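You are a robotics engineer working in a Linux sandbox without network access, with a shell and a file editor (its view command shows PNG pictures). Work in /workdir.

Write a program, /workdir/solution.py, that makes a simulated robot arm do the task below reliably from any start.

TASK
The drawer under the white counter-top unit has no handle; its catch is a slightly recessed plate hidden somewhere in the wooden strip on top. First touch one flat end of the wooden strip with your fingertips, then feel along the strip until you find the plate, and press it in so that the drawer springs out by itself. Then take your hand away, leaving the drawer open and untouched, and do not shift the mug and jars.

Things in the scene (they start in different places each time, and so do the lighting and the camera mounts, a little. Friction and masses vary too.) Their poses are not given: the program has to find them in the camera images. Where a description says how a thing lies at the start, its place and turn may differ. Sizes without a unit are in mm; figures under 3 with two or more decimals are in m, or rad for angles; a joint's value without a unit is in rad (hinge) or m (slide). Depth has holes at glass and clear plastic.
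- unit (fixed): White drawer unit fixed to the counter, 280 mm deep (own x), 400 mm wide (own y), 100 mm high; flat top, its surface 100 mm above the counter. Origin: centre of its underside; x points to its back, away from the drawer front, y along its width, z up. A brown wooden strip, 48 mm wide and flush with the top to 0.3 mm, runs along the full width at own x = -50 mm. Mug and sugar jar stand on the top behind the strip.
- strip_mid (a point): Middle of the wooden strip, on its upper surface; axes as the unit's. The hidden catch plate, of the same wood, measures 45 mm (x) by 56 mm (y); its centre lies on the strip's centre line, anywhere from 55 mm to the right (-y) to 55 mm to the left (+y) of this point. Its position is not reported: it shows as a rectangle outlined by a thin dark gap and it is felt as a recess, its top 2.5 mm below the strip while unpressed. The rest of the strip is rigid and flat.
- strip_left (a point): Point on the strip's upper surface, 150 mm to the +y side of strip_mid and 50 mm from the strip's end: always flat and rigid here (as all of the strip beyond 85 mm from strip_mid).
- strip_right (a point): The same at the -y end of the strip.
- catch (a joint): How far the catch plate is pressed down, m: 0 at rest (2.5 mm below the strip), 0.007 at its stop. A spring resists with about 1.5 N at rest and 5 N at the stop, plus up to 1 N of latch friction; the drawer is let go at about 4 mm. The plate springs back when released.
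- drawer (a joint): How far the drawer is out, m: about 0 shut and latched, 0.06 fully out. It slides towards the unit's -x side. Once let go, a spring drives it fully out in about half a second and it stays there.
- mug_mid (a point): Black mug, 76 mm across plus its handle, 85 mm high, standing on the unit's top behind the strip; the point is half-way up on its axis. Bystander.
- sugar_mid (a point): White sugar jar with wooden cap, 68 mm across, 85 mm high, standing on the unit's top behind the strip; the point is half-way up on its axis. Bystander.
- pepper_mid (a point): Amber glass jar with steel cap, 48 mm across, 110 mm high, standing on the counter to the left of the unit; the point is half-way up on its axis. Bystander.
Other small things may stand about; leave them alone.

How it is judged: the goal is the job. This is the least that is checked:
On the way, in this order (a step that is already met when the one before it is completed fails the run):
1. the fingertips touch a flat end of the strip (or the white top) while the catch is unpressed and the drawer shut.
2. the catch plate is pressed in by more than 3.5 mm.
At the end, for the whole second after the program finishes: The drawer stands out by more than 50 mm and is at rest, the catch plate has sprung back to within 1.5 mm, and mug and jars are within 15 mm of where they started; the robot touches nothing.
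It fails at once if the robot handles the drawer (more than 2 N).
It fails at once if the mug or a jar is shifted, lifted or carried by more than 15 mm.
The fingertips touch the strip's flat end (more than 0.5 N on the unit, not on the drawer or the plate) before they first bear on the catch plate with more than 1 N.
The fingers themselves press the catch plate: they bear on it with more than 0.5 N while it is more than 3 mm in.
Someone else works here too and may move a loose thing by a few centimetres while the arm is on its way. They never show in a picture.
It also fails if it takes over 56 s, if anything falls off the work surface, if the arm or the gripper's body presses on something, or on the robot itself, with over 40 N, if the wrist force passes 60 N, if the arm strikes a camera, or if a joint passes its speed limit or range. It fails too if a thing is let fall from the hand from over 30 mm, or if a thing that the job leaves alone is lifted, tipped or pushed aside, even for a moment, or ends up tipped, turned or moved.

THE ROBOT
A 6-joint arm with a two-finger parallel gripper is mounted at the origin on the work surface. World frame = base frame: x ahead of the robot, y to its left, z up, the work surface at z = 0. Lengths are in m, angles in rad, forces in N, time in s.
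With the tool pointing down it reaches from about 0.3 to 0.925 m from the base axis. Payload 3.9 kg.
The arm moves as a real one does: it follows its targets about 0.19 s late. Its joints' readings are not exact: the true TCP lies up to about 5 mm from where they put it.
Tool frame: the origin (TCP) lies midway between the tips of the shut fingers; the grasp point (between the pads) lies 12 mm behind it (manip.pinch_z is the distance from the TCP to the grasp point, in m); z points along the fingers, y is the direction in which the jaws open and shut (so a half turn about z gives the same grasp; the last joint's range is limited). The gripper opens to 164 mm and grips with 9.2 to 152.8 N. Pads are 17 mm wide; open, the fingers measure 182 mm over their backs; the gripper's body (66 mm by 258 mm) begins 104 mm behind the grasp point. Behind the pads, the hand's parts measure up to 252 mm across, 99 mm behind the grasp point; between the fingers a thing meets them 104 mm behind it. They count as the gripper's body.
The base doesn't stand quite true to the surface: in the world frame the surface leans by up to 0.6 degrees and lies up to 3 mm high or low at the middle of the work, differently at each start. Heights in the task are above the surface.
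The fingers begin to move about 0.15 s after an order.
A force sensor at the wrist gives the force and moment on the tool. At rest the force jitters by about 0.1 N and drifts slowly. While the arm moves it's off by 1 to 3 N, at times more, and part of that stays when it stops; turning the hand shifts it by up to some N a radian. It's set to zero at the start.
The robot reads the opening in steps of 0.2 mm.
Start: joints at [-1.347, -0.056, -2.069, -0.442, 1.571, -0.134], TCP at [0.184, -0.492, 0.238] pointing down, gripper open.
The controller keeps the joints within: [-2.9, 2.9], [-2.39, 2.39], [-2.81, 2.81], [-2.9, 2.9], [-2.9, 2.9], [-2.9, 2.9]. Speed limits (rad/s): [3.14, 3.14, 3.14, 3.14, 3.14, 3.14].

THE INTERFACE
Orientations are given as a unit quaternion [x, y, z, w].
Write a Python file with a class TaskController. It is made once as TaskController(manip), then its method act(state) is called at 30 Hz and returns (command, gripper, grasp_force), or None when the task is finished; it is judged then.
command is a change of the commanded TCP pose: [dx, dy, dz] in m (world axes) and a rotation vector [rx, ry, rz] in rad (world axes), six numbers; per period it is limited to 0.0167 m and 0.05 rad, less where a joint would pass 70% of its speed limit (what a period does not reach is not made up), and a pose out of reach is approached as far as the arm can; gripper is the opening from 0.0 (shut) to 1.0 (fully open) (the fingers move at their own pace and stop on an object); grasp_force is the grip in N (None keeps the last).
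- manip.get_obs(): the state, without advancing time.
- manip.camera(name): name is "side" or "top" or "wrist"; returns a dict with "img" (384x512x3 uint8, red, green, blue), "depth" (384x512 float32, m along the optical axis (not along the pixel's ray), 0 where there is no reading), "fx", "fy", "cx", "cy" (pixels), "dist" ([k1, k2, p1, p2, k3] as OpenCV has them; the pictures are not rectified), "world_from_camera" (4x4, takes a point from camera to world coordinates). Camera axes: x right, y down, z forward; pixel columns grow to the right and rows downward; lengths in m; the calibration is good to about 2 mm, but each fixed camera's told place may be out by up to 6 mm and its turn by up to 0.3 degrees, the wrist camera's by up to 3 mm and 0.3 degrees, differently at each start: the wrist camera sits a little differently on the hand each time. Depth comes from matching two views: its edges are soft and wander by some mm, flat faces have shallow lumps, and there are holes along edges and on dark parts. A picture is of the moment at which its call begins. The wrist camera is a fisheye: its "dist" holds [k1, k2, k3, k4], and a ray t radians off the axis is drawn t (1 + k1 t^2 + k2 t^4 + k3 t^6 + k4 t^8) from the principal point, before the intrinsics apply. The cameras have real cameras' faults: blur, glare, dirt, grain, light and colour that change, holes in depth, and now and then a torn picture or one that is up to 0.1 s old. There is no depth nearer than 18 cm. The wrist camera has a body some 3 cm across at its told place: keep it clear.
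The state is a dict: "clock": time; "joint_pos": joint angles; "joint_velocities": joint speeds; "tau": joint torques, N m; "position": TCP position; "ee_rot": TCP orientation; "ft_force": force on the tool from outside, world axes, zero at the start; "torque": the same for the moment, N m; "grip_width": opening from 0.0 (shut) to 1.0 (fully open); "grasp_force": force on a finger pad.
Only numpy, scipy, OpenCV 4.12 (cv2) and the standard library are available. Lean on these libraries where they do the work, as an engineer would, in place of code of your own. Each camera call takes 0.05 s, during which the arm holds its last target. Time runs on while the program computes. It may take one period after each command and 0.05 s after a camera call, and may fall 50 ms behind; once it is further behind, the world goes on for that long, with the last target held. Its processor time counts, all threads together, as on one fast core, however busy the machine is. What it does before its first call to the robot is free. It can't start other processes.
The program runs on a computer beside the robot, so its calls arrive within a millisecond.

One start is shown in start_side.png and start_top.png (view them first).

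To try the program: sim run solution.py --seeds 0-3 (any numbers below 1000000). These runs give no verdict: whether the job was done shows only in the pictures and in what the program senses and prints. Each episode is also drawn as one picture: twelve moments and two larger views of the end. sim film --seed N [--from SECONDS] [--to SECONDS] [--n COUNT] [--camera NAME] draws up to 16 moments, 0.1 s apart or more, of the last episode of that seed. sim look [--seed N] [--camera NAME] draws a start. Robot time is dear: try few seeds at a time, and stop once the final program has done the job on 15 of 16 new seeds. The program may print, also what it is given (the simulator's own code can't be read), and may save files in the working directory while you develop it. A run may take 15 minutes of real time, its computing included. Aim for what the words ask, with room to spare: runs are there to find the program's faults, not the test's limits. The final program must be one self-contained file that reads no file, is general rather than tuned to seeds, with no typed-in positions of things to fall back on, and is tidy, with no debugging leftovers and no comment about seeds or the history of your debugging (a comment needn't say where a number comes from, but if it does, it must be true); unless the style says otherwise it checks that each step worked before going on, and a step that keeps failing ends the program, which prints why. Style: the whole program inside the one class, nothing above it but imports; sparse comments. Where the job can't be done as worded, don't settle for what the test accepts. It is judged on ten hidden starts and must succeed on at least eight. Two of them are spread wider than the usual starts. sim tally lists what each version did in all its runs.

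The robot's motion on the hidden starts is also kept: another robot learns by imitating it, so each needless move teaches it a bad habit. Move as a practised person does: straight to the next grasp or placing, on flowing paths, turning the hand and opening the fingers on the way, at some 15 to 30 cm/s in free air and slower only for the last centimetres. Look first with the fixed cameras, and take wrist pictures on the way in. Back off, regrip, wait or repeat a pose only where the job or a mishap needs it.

View /workdir/start_side.png

View /workdir/start_top.png

```bash
cd /workdir; ls -la; sim --help; sim run --help; sim look --help; sim film --help; nproc; python3 -c "import cv2,scipy,numpy;print(cv2.__version__,scipy.__version__,numpy.__version__)"
```

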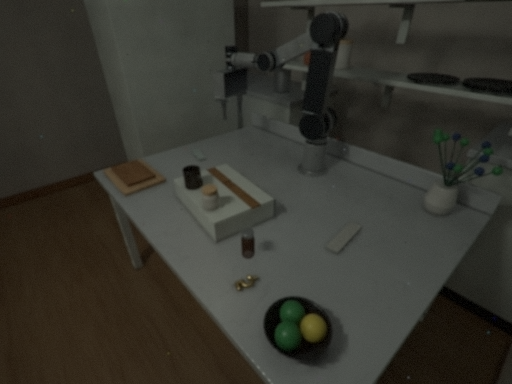

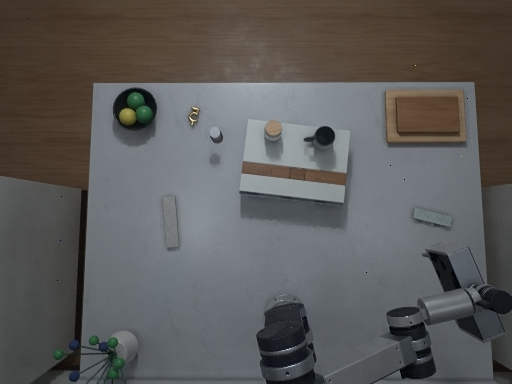

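```text
total 464
drwxr-xr-x  3 agent agent   4096 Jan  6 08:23 .
drwxr-xr-x 23 root  root    4096 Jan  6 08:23 ..
drwxr-xr-x  2 agent agent   4096 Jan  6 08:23 pics
-rw-r--r--  1 agent agent 235133 Jan  1  1970 start_side.png
-rw-r--r--  1 agent agent 222649 Jan  1  1970 start_top.png
usage: sim [-h] {run,look,film,tally} ...

positional arguments:
  {run,look,film,tally}

options:
  -h, --help            show this help message and exit
usage: sim run [-h] [--seeds SEEDS] [--film] program

positional arguments:
  program

options:
  -h, --help     show this help message and exit
  --seeds SEEDS
  --film
usage: sim look [-h] [--seed SEED] [--camera CAMERA]

options:
  -h, --help       show this help message and exit
  --seed SEED
  --camera CAMERA
usage: sim film [-h] [--seed SEED] [--from START] [--to STOP] [--n N]
                [--camera CAMERA]

options:
  -h, --help       show this help message and exit
  --seed SEED
  --from START
  --to STOP
  --n N
  --camera CAMERA
4
4.12.0 1.16.1 2.3.5
```

```bash
cd /workdir; mkdir -p d; cat > grab.py <<'E'
import numpy as np, pickle, time, os
class TaskController:
    def __init__(s, manip):
        s.m=manip
    def act(s, st):
        o={n:s.m.camera(n) for n in ("top","side","wrist")}
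        o['top2']=s.m.camera('top')
        o['st']=st
        n=len(os.listdir('/workdir/d'))
        pickle.dump(o,open('/workdir/d/g%d_%d.pkl'%(n,int(time.time()*1000)%100000),'wb'))
        print(st, s.m.pinch_z, [a for a in dir(s.m) if a[0]!='_'])
        for n in ("top","side","wrist"):
            print(n,{k:v for k,v in o[n].items() if k not in('img','depth')})
        return None
E
time sim run grab.py --seeds 0-0; ls d pics; sim tally
```

```text
seed 0: ran (1.5 s)
  peaks (forces smoothed over 0.04 s; joint_speed as a share of its limit): {'wrist_N': 0.06, 'joint_speed': 0.0}
  printed:
    {'clock': 0.0, 'joint_pos': array([-1.34720095, -0.05623155, -2.06895725, -0.44137318,  1.57080029,
           -0.13420511]), 'joint_velocities': array([ 4.22997067e-04, -7.22918536e-04, -1.63359662e-03, -5.05389834e-04,
           -1.14533591e-03, -3.14100338e-05]), 'tau': array([-5.71276124e-02, -3.11327480e+01,  3.32384203e+01, -7.81815019e+00,
           -5.86200573e-03,  7.37907150e-03]), 'position': array([ 0.1838162 , -0.49161486,  0.2383374 ]), 'ee_rot': array([ 8.21649184e-01, -5.69993457e-01, -2.03897093e-04, -1.89125854e-04]), 'ft_force': array([0., 0., 0.]), 'torque': array([-2.89823793e-05, -4.07791336e-04,  2.46677220e-04]), 'grasp_force': 0.0, 'grip_width': 0.9994392295501645} 0.0115 ['MotionError', 'camera', 'get_obs', 'pinch_z']
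    top {'fx': 394.696, 'fy': 394.696, 'cx': 253.036, 'cy': 173.66, 'dist': array([0., 0., 0., 0., 0.]), 'world_from_camera': array([[-0.00733092, -0.99156666,  0.12939016,  0.37059644],
           [-0.99996285,  0.00785578,  0.00354649,  0.08779041],
           [-0.00453304, -0.12935935, -0.99158742,  1.59067838],
           [ 0.        ,  0.        ,  0.        ,  1.        ]])}
    side {'fx': 279.3813333333334, 'fy': 279.3813333333334, 'cx': 253.79333333333332, 'cy': 196.04399999999998, 'dist': array([0., 0., 0., 0., 0.]), 'world_from_camera': array([[-0.77883146,  0.32404419, -0.53704461,  1.17809272],
           [ 0.62685838,  0.43172085, -0.64858744,  0.83237345],
           [ 0.02168236, -0.84179122, -0.5393676 ,  0.72444542],
           [ 0.        ,  0.        ,  0.        ,  1.        ]])}
    wrist {'fx': 335.44000000000005, 'fy': 335.20000000000005, 'cx': 255.5, 'cy': 191.5, 'dist': array([-0.012,  0.   ,  0.   ,  0.   ]), 'world_from_camera': array([[-0.93634007, -0.3431945 , -0.07405953,  0.19583451],
           [-0.3510904 ,  0.91626821,  0.19284217, -0.56418852],
           [ 0.00167601,  0.20656744, -0.97843093,  0.47122524],
           [ 0.        ,  0.        ,  0.        ,  1.        ]])}
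1 run
d:
g0_73802.pkl

pics:
version 1, grab.py: 1 runs, on seeds 0; peak wrist force 0 N, highest fall 0 mm, largest shift of a thing to be left alone 0 mm
The program as it stands hasn't run.

real	0m6.573s
user	0m0.031s
sys	0m0.007s
```

```bash
cd /workdir; sed -i '/print/d; /for n in ("top","side","wrist"):$/d' grab.py; cat grab.py; sim run grab.py --seeds 1-11 | grep seed; ls d pics
```

```text
import numpy as np, pickle, time, os
class TaskController:
    def __init__(s, manip):
        s.m=manip
    def act(s, st):
        o={n:s.m.camera(n) for n in ("top","side","wrist")}
        o['top2']=s.m.camera('top')
        o['st']=st
        n=len(os.listdir('/workdir/d'))
        pickle.dump(o,open('/workdir/d/g%d_%d.pkl'%(n,int(time.time()*1000)%100000),'wb'))
        return None
seed 1: ran (1.5 s)
seed 2: ran (1.5 s)
seed 3: ran (1.5 s)
seed 4: ran (1.5 s)
seed 5: ran (1.5 s)
seed 6: ran (1.5 s)
seed 7: ran (1.5 s)
seed 8: ran (1.5 s)
seed 9: ran (1.5 s)
seed 10: ran (1.5 s)
seed 11: ran (1.5 s)
d:
g0_73802.pkl
g10_1908.pkl
g11_1945.pkl
g1_89130.pkl
g2_89450.pkl
g3_89721.pkl
g4_89853.pkl
g5_95524.pkl
g6_96301.pkl
g7_96414.pkl
g8_96422.pkl
g9_896.pkl

pics:
```

```bash
cd /workdir; cat > v.py <<'E'
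import pickle,glob,cv2,numpy as np
fs=sorted(glob.glob('d/g*.pkl'),key=lambda f:int(f[3:].split('_')[0]))
D=[pickle.load(open(f,'rb')) for f in fs]
def tile(L,n): 
    L=L+[np.zeros_like(L[0])]*((-len(L))%n)
    return np.vstack([np.hstack(L[i:i+n]) for i in range(0,len(L),n)])
if __name__=='__main__':
    cv2.imwrite('a.png',tile([d['top']['img'][...,::-1] for d in D],4))
    cv2.imwrite('b.png',tile([d['side']['img'][...,::-1] for d in D],4))
    def col(c):
        z=c['depth'];v,u=np.indices(z.shape)
        P=np.stack([(u-c['cx'])/c['fx']*z,(v-c['cy'])/c['fy']*z,z],-1)@c['world_from_camera'][:3,:3].T+c['world_from_camera'][:3,3]
        im=cv2.applyColorMap(np.clip((P[...,2]+.02)/.22*255,0,255).astype('u1'),cv2.COLORMAP_TURBO);im[z==0]=0;return im
    cv2.imwrite('c.png',tile([col(d['top']) for d in D[:4]]+[col(d['side']) for d in D[:4]]+[d['wrist']['img'][...,::-1] for d in D[:4]],4))
    for d in D: print(d['top']['world_from_camera'][:3,3],d['top']['fx'],d['top']['dist'],d['side']['world_from_camera'][:3,3],d['wrist']['world_from_camera'][:3,3],d['st']['position'])
E
python3 v.py
```

View /workdir/a.png

View /workdir/c.png

```text
[0.37059644 0.08779041 1.59067838] 394.696 [0. 0. 0. 0. 0.] [1.17809272 0.83237345 0.72444542] [ 0.19583451 -0.56418852  0.47122524] [ 0.1838162  -0.49161486  0.2383374 ]
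[0.36125893 0.10272897 1.61110427] 394.696 [0. 0. 0. 0. 0.] [1.15035561 0.85817371 0.72427292] [ 0.19583752 -0.56418808  0.47122531] [ 0.18382115 -0.49161164  0.23833491]
[0.36335834 0.09696221 1.61665712] 394.696 [0. 0. 0. 0. 0.] [1.19755754 0.82489856 0.74474615] [ 0.19580449 -0.56405559  0.47085346] [ 0.18375661 -0.49135578  0.23802137]
[0.36615034 0.10809922 1.61060207] 394.696 [0. 0. 0. 0. 0.] [1.18357623 0.85112386 0.72652636] [ 0.19583421 -0.56418869  0.47122486] [ 0.1838143  -0.49161443  0.23833539]
[0.36140427 0.11297349 1.61356658] 394.696 [0. 0. 0. 0. 0.] [1.17248091 0.84940533 0.75966757] [ 0.19580898 -0.56405396  0.47084986] [ 0.1837599  -0.49135408  0.23801892]
[0.36306428 0.10531231 1.59939003] 394.696 [0. 0. 0. 0. 0.] [1.16069917 0.84105249 0.74305661] [ 0.19585026 -0.56424241  0.4710542 ] [ 0.1838166  -0.49160423  0.23820625]
[0.34214834 0.08485247 1.59342891] 394.696 [0. 0. 0. 0. 0.] [1.15604708 0.82609713 0.74835462] [ 0.19580943 -0.56405492  0.47084949] [ 0.18375941 -0.49135477  0.23801831]
[0.4013679  0.09027154 1.60609672] 394.696 [0. 0. 0. 0. 0.] [1.18333261 0.8356851  0.73031345] [ 0.19583459 -0.56418895  0.47122505] [ 0.18381276 -0.49161505  0.23833686]
[0.39035436 0.11701605 1.60530415] 394.696 [0. 0. 0. 0. 0.] [1.19519608 0.83867627 0.75334355] [ 0.19583775 -0.56418815  0.47122395] [ 0.1838158  -0.49161108  0.23833323]
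[0.3740335  0.11228586 1.61428905] 394.696 [0. 0. 0. 0. 0.] [1.19603388 0.85555672 0.73277283] [ 0.19580443 -0.56405281  0.4708536 ] [ 0.18375648 -0.4913567   0.23802491]
[0.40063976 0.09135315 1.62196726] 394.696 [0. 0. 0. 0. 0.] [1.2001857  0.8523722  0.75682895] [ 0.19583363 -0.56418804  0.47122518] [ 0.18381533 -0.49161312  0.23833318]
[0.35348901 0.10438155 1.6161962 ] 394.696 [0. 0. 0. 0. 0.] [1.18177057 0.83680092 0.75771649] [ 0.19585288 -0.56424312  0.47104988] [ 0.18381709 -0.49160333  0.23820109]
```

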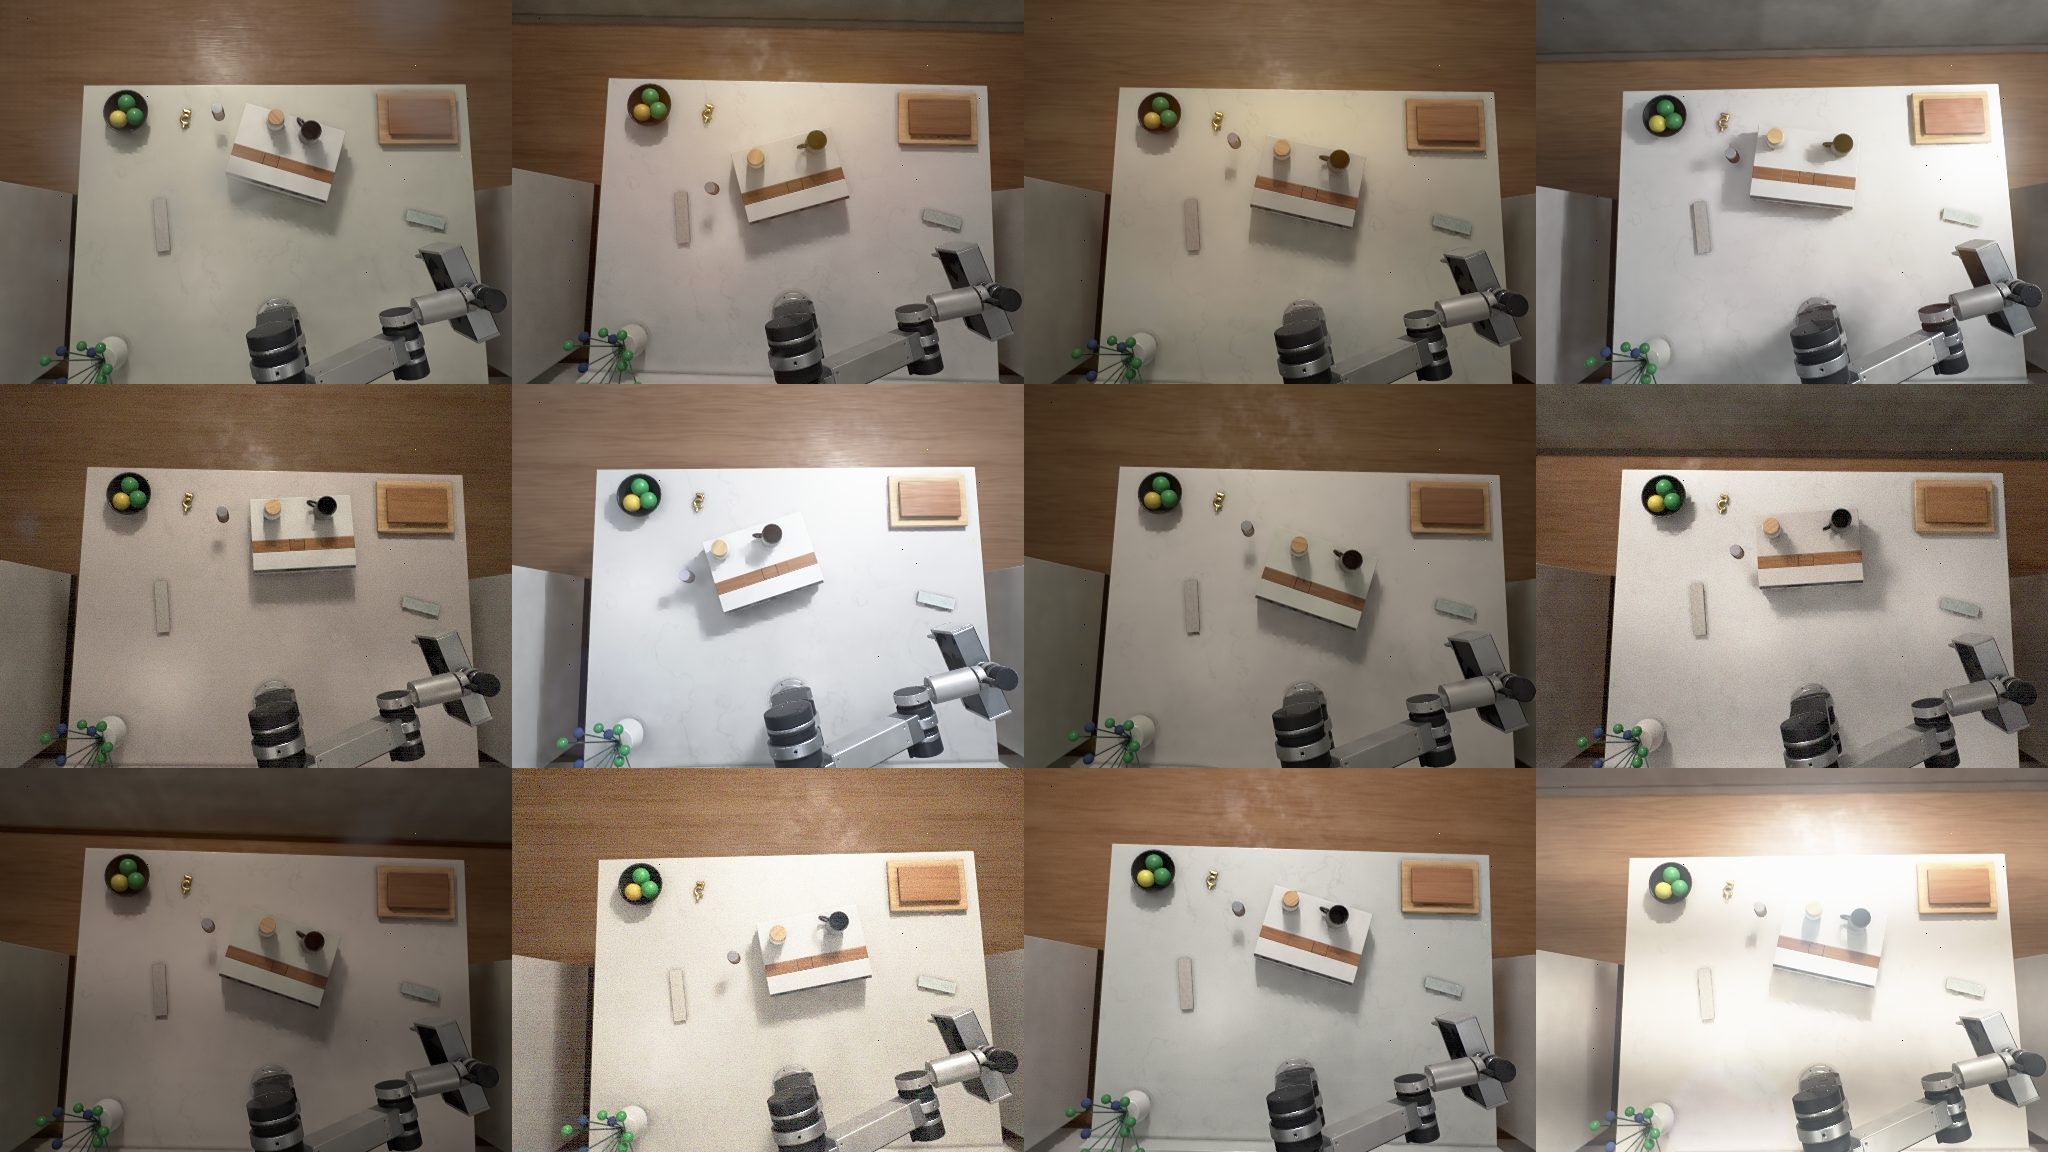

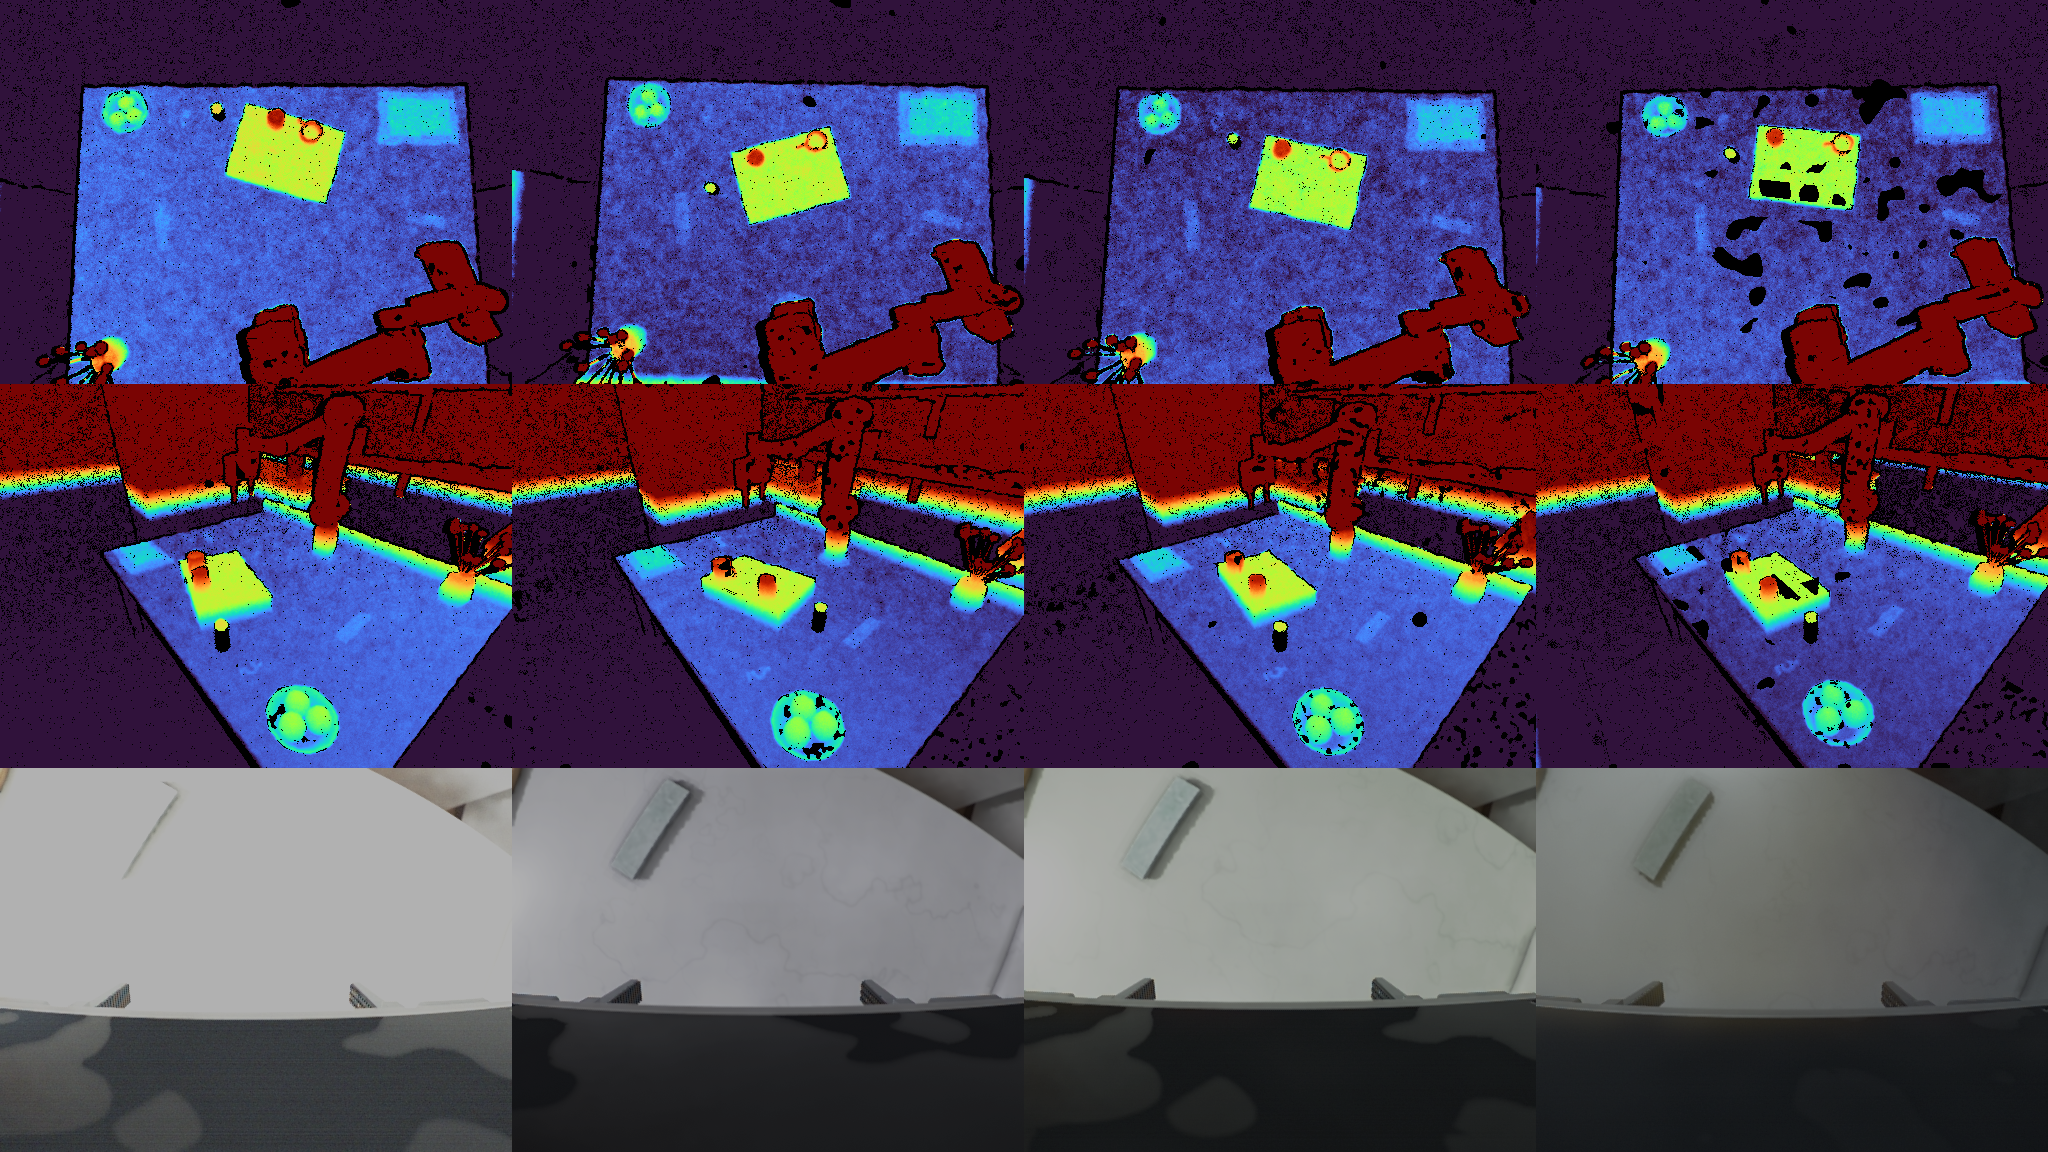

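```bash
cd /workdir; cat > solution.py <<'E'
import cv2
import numpy as np
from scipy.optimize import least_squares
from scipy.spatial.transform import Rotation


class TaskController:
    """Finds the strip by sight, finds the catch by touch, presses it and withdraws."""

    DT = 1 / 30
    UNIT_DEPTH, UNIT_WIDTH, UNIT_HEIGHT = 0.280, 0.400, 0.100
    STRIP_WIDTH, STRIP_TO_CENTRE = 0.048, 0.050
    PLATE_LENGTH, PLATE_RANGE, RECESS, STROKE = 0.056, 0.055, 0.0025, 0.007
    TIP_LENGTH = 0.018
    TOUCH_Y = 0.150

    class Failure(Exception):
        pass

    def __init__(self, manip):
        cv2.setNumThreads(1)
        self.manip = manip
        self.rays = {}

    # Vision. The strip frame has its origin at the strip's middle and the unit's axes.

    def cloud(self, cam, fisheye=False):
        """World points of every second pixel that has a depth reading."""
        depth = cam["depth"][::2, ::2]
        key = (cam["fx"], cam["cx"], fisheye)
        if key not in self.rays:
            v, u = 2.0 * np.indices(depth.shape)
            undistort = cv2.fisheye.undistortPoints if fisheye else cv2.undistortPoints
            xy = undistort(np.stack([u, v], -1).reshape(-1, 1, 2), self.intrinsics(cam), np.asarray(cam["dist"], float))
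            self.rays[key] = np.c_[xy.reshape(-1, 2), np.ones(depth.size)]
        z = depth.ravel()
        pose = cam["world_from_camera"]
        return (self.rays[key][z > 0] * z[z > 0, None]) @ pose[:3, :3].T + pose[:3, 3]

    @staticmethod
    def intrinsics(cam):
        return np.array([[cam["fx"], 0, cam["cx"]], [0, cam["fy"], cam["cy"]], [0, 0, 1.0]])

    def pixels(self, cam, points, fisheye=False):
        pose = cam["world_from_camera"]
        local = (points.reshape(-1, 1, 3) - pose[:3, 3]) @ pose[:3, :3]
        project = cv2.fisheye.projectPoints if fisheye else cv2.projectPoints
        uv, _ = project(local, np.zeros(3), np.zeros(3), self.intrinsics(cam), np.asarray(cam["dist"], float))
        return uv.reshape(*points.shape[:-1], 2).astype(np.float32)
E
cat > p.py <<'E'
from v import *
from solution import *
import time
T=TaskController(None)
L=[]
for d in D:
  for n in ('top','side'):
    c=d[n];t=time.time()
    P=T.cloud(c)
    P=P[(P[:,0]>.15)&(P[:,0]<1.1)&(abs(P[:,1])<.7)]
    tab=np.median(P[abs(P[:,2])<.03,2])
    Q=P[abs(P[:,2]-tab-.1)<.015]
    res=.01
    g=np.zeros((100,140),'u1'); ij=((Q[:,:2]-[.15,-.7])/res).astype(int); g[ij[:,0],ij[:,1]]=1
    g=cv2.morphologyEx(g,cv2.MORPH_CLOSE,np.ones((3,3)));g=cv2.morphologyEx(g,cv2.MORPH_OPEN,np.ones((3,3)))
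    k,lab,st,_=cv2.connectedComponentsWithStats(g); b=1+st[1:,4].argmax()
    Q=Q[lab[ij[:,0],ij[:,1]]==b]
    (cx,cy),(w,h),a=cv2.minAreaRect(Q[:,:2].astype('f4'))
    if w>h: w,h,a=h,w,a-90
    a=(a+90)%180-90
    print(n,np.round([cx,cy,w,h,a,tab,np.median(Q[:,2])],4),round(time.time()-t,3))
    R=Rotation.from_euler('z',a,degrees=True).as_matrix()
    X,Y=np.meshgrid(np.arange(.16,-.16,-.001),np.arange(.24,-.24,-.001),indexing='ij')
    W=np.stack([X,Y,0*X],-1)@R.T+[cx,cy,np.median(Q[:,2])]
    im=cv2.remap(c['img'],T.pixels(c,W),None,cv2.INTER_LINEAR)
    if n=='top':L.append(im[...,::-1])
cv2.imwrite('a.png',tile(L,4))
E
python3 p.py
```

View /workdir/a.png

```text
top [ 6.47700e-01 -3.12000e-02  2.86600e-01  4.00000e-01 -1.69658e+01
  3.80000e-03  1.02000e-01] 0.013
side [ 6.4680e-01 -2.5100e-02  2.8760e-01  3.9680e-01 -1.6715e+01  3.6000e-03
  1.0050e-01] 0.008
top [ 5.43800e-01  2.28000e-02  2.83000e-01  3.99100e-01  1.64943e+01
 -3.00000e-03  9.67000e-02] 0.004
side [5.43400e-01 2.94000e-02 2.96300e-01 4.10600e-01 1.62523e+01 1.50000e-03
 9.99000e-02] 0.004
top [ 5.40600e-01 -8.50000e-03  2.89500e-01  4.00300e-01 -1.16097e+01
 -7.20000e-03  9.21000e-02] 0.004
side [ 5.48900e-01 -1.58000e-02  2.85200e-01  4.17000e-01 -1.16297e+01
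  2.00000e-04  9.99000e-02] 0.004
top [ 5.9410e-01  4.8900e-02  2.8620e-01  4.0030e-01 -8.0999e+00 -6.9000e-03
  9.1400e-02] 0.004
side [ 5.9470e-01  3.3600e-02  2.8780e-01  4.0860e-01 -8.3225e+00 -6.9000e-03
  9.3800e-02] 0.003
top [ 6.6850e-01 -9.5900e-02  2.8920e-01  4.0080e-01  4.1861e+00  2.3000e-03
  1.0170e-01] 0.004
side [ 6.7430e-01 -8.6300e-02  2.8450e-01  3.9750e-01  3.9324e+00 -3.9000e-03
  9.2700e-02] 0.004
top [ 5.40800e-01  1.05600e-01  2.86100e-01  3.97400e-01  1.69727e+01
 -1.04000e-02  8.93000e-02] 0.004
side [5.48200e-01 1.10800e-01 2.89400e-01 3.92400e-01 1.88654e+01 1.50000e-03
 9.91000e-02] 0.004
top [ 4.91200e-01 -3.35000e-02  2.83400e-01  3.97200e-01 -1.76298e+01
  4.60000e-03  1.02600e-01] 0.004
side [ 4.9600e-01 -3.4400e-02  2.8360e-01  4.1390e-01 -1.7132e+01  6.2000e-03
  1.0270e-01] 0.004
top [6.0850e-01 1.2500e-02 2.8210e-01 3.9740e-01 3.3476e+00 2.8000e-03
 1.0140e-01] 0.004
side [6.1300e-01 2.8300e-02 2.8560e-01 3.9770e-01 3.9581e+00 3.0000e-04
 9.9700e-02] 0.004
top [ 5.11100e-01 -1.54000e-02  2.85600e-01  4.01000e-01 -1.59933e+01
  1.20000e-03  1.00400e-01] 0.004
side [ 5.1670e-01 -9.6000e-03  2.8830e-01  3.9130e-01 -1.5258e+01  2.3000e-03
  1.0320e-01] 0.004
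top [ 5.3950e-01 -8.5700e-02  2.8690e-01  4.0060e-01  9.3737e+00  4.0000e-04
  9.9900e-02] 0.004
side [ 5.3600e-01 -8.0200e-02  3.0130e-01  3.9930e-01  9.2785e+00 -6.2000e-03
  9.3800e-02] 0.003
top [ 5.75100e-01 -4.60000e-02  2.84300e-01  3.92900e-01 -1.48632e+01
  8.00000e-04  9.91000e-02] 0.004
side [ 5.83000e-01 -3.26000e-02  2.90500e-01  3.90400e-01 -1.47798e+01
  4.20000e-03  1.01700e-01] 0.004
top [ 5.6400e-01 -4.3600e-02  2.8630e-01  3.9300e-01 -1.1936e+01 -1.0000e-04
  1.0010e-01] 0.004
side [ 5.77000e-01 -5.24000e-02  2.87100e-01  4.20700e-01 -1.34092e+01
  1.00000e-04  9.95000e-02] 0.003
```

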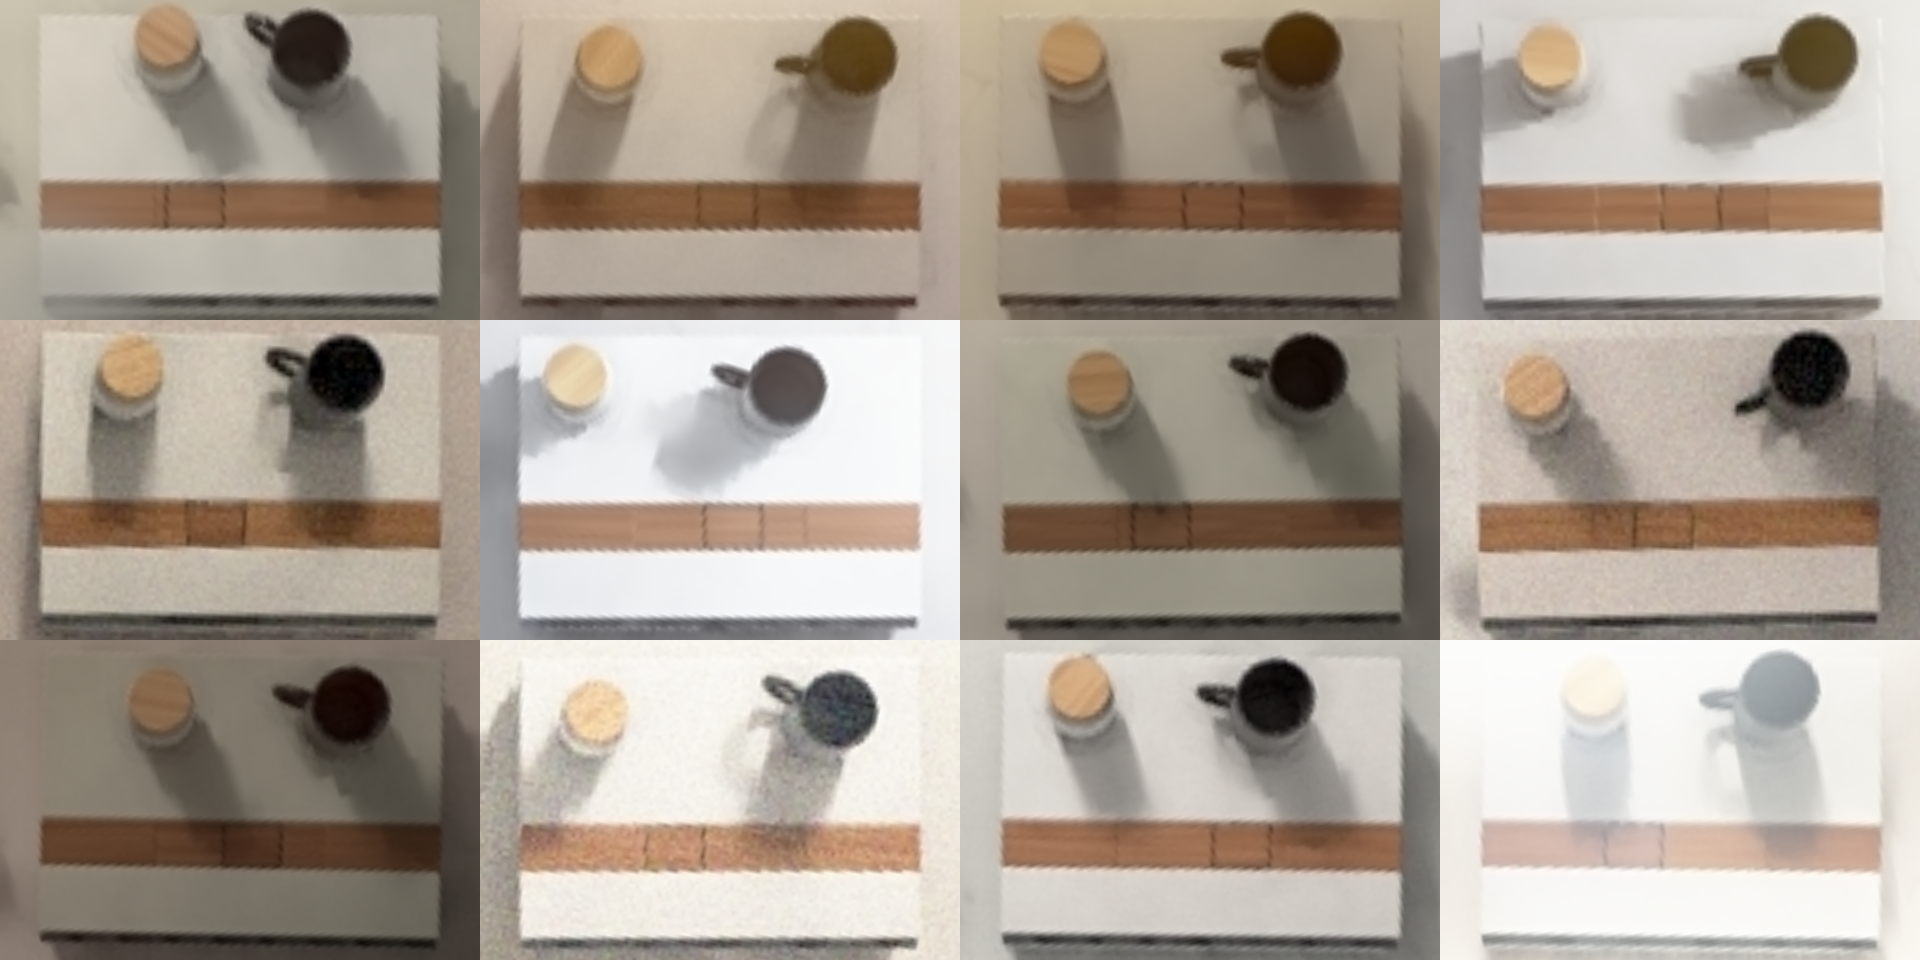

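```bash
cd /workdir; mkdir -p e; cp solution.py exp.py; cat >> exp.py <<'E'

    def unit(self, c):
        P=self.cloud(c)
        P=P[(P[:,0]>.15)&(P[:,0]<1.1)&(abs(P[:,1])<.7)]
        tab=np.median(P[abs(P[:,2])<.03,2])
        Q=P[abs(P[:,2]-tab-.1)<.015]
        g=np.zeros((100,140),'u1'); ij=((Q[:,:2]-[.15,-.7])/.01).astype(int); g[ij[:,0],ij[:,1]]=1
        g=cv2.morphologyEx(g,cv2.MORPH_CLOSE,np.ones((3,3)));g=cv2.morphologyEx(g,cv2.MORPH_OPEN,np.ones((3,3)))
        k,lab,st,_=cv2.connectedComponentsWithStats(g); b=1+st[1:,4].argmax()
        Q=Q[lab[ij[:,0],ij[:,1]]==b]
        (cx,cy),(w,h),a=cv2.minAreaRect(Q[:,:2].astype('f4'))
        if w>h: a-=90
        return np.array([cx,cy,np.median(Q[:,2]),np.radians((a+90)%180-90)])
    def act(s, st):
        s.st=st
        if not hasattr(s,'g'):
            s.log=[];s.pics=[];s.ph=0
            s.p=st['position'].copy(); s.R=Rotation.from_quat(st['ee_rot']); s.g=s.run()
        r=next(s.g,None)
        s.log.append(dict(st,cmd=s.p.copy(),ph=s.ph))
        if r is None:
            import pickle
            pickle.dump((s.log,s.pics,s.u),open('/workdir/e/%d.pkl'%(s.u[0]*1e4),'wb')); print(s.u)
        return r
    def go(s,p,R=None):
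        d=p-s.p; d*=min(1,.016/max(np.linalg.norm(d),1e-9)); s.p=s.p+d
        w=np.zeros(3) if R is None else (R*s.R.inv()).as_rotvec(); w*=min(1,.045/max(np.linalg.norm(w),1e-9)); s.R=Rotation.from_rotvec(w)*s.R
        return np.r_[d,w],0.0,15.
    def pic(s,n):
        s.pics.append((n,s.manip.get_obs(),s.manip.camera(n)))
    def run(s):
        u=s.u=(s.unit(s.manip.camera('top'))+s.unit(s.manip.camera('side')))/2
        A=Rotation.from_euler('z',u[3]); ex,ey,ez=A.as_matrix().T
        mid=u[:3]-.05*ex; Rg=A*Rotation.from_euler('x',np.pi)
        p0=s.p.copy();R0=s.R; p3=mid-.15*ey+.02*ez; p2=p3+.13*ez; p1=p0+(p2-p0)*.4
        w=(Rg*R0.inv()).as_rotvec(); t0=s.manip.get_obs()['clock'];T=3.2;k=0
        while True:
            x=min(1,(s.st['clock']-t0)/T); x=max(x,0); q=x*x*(3-2*x)
            r=min(1,x/.75); r=r*r*(3-2*r)
            k+=1
            if x>.45 and k%5==0: s.pic('wrist')
            yield s.go((1-q)**3*p0+3*q*(1-q)**2*p1+3*q*q*(1-q)*p2+q**3*p3,Rotation.from_rotvec(w*r)*R0)
            if x>=1:break
        s.ph=1
        for i in range(15): yield s.go(s.p)
        s.pic('wrist')
        f0=s.st['ft_force'].copy()
        s.ph=2
        for i in range(200):
            if s.st['ft_force'][2]-f0[2]>2: break
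            yield s.go(s.p-ez*.01/30)
        s.ph=3
        for i in range(20): yield s.go(s.p)
        s.ph=4
        for i in range(20): yield s.go(s.p+ez*np.clip((s.st['ft_force'][2]-f0[2]-4)*.0003,-.005,.005)/30)
        s.ph=5
        z=s.st['position'][2]
        for i in range(170):
            yield s.go(s.p+ey*.04/30*min(1,i/8)+ez*np.clip((s.st['ft_force'][2]-f0[2]-4)*.0003,-.005,.005)/30)
            if s.st['position'][2]<z-.002 or abs(s.st['ft_force']-f0).max()>25 : break
        s.ph=6
        for i in range(10): yield s.go(s.p)
        s.ph=7
        for i in range(60):
            if s.st['ft_force'][2]-f0[2]>9: break
            yield s.go(s.p-ez*.006/30)
        s.ph=8
        for i in range(15): yield s.go(s.p)
        s.pic('top');s.pic('side')
        s.ph=9
        for i in range(30): yield s.go(s.p+ez*.004-ex*.001)
        for i in range(10): yield s.go(s.p)
        s.pic('top');s.pic('side');s.pic('wrist')
E
sim run exp.py --seeds 0-1; ls e pics; python3 -c "import matplotlib"
```

```text
seed 0: ran (16.58 s)
  peaks (forces smoothed over 0.04 s; joint_speed as a share of its limit): {'wrist_N': 54.9, 'joint_speed': 0.21}
  printed:
    [ 0.64722756 -0.02812456  0.10124187 -0.29392097]
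seed 1: stopped at 5.40 s: the force at the wrist passed 60 N (5.4 s)
  peaks (forces smoothed over 0.04 s; joint_speed as a share of its limit): {'wrist_N': 60.1, 'joint_speed': 0.23}
seed 0 drawn, picture: /workdir/pics/film_14_0.png
seed 1 drawn, picture: /workdir/pics/film_14_1.png
2 run
e:
6472.pkl

pics:
film_14_0.png
film_14_1.png
Traceback (most recent call last):
  File "<string>", line 1, in <module>
    import matplotlib
ModuleNotFoundError: No module named 'matplotlib'
```

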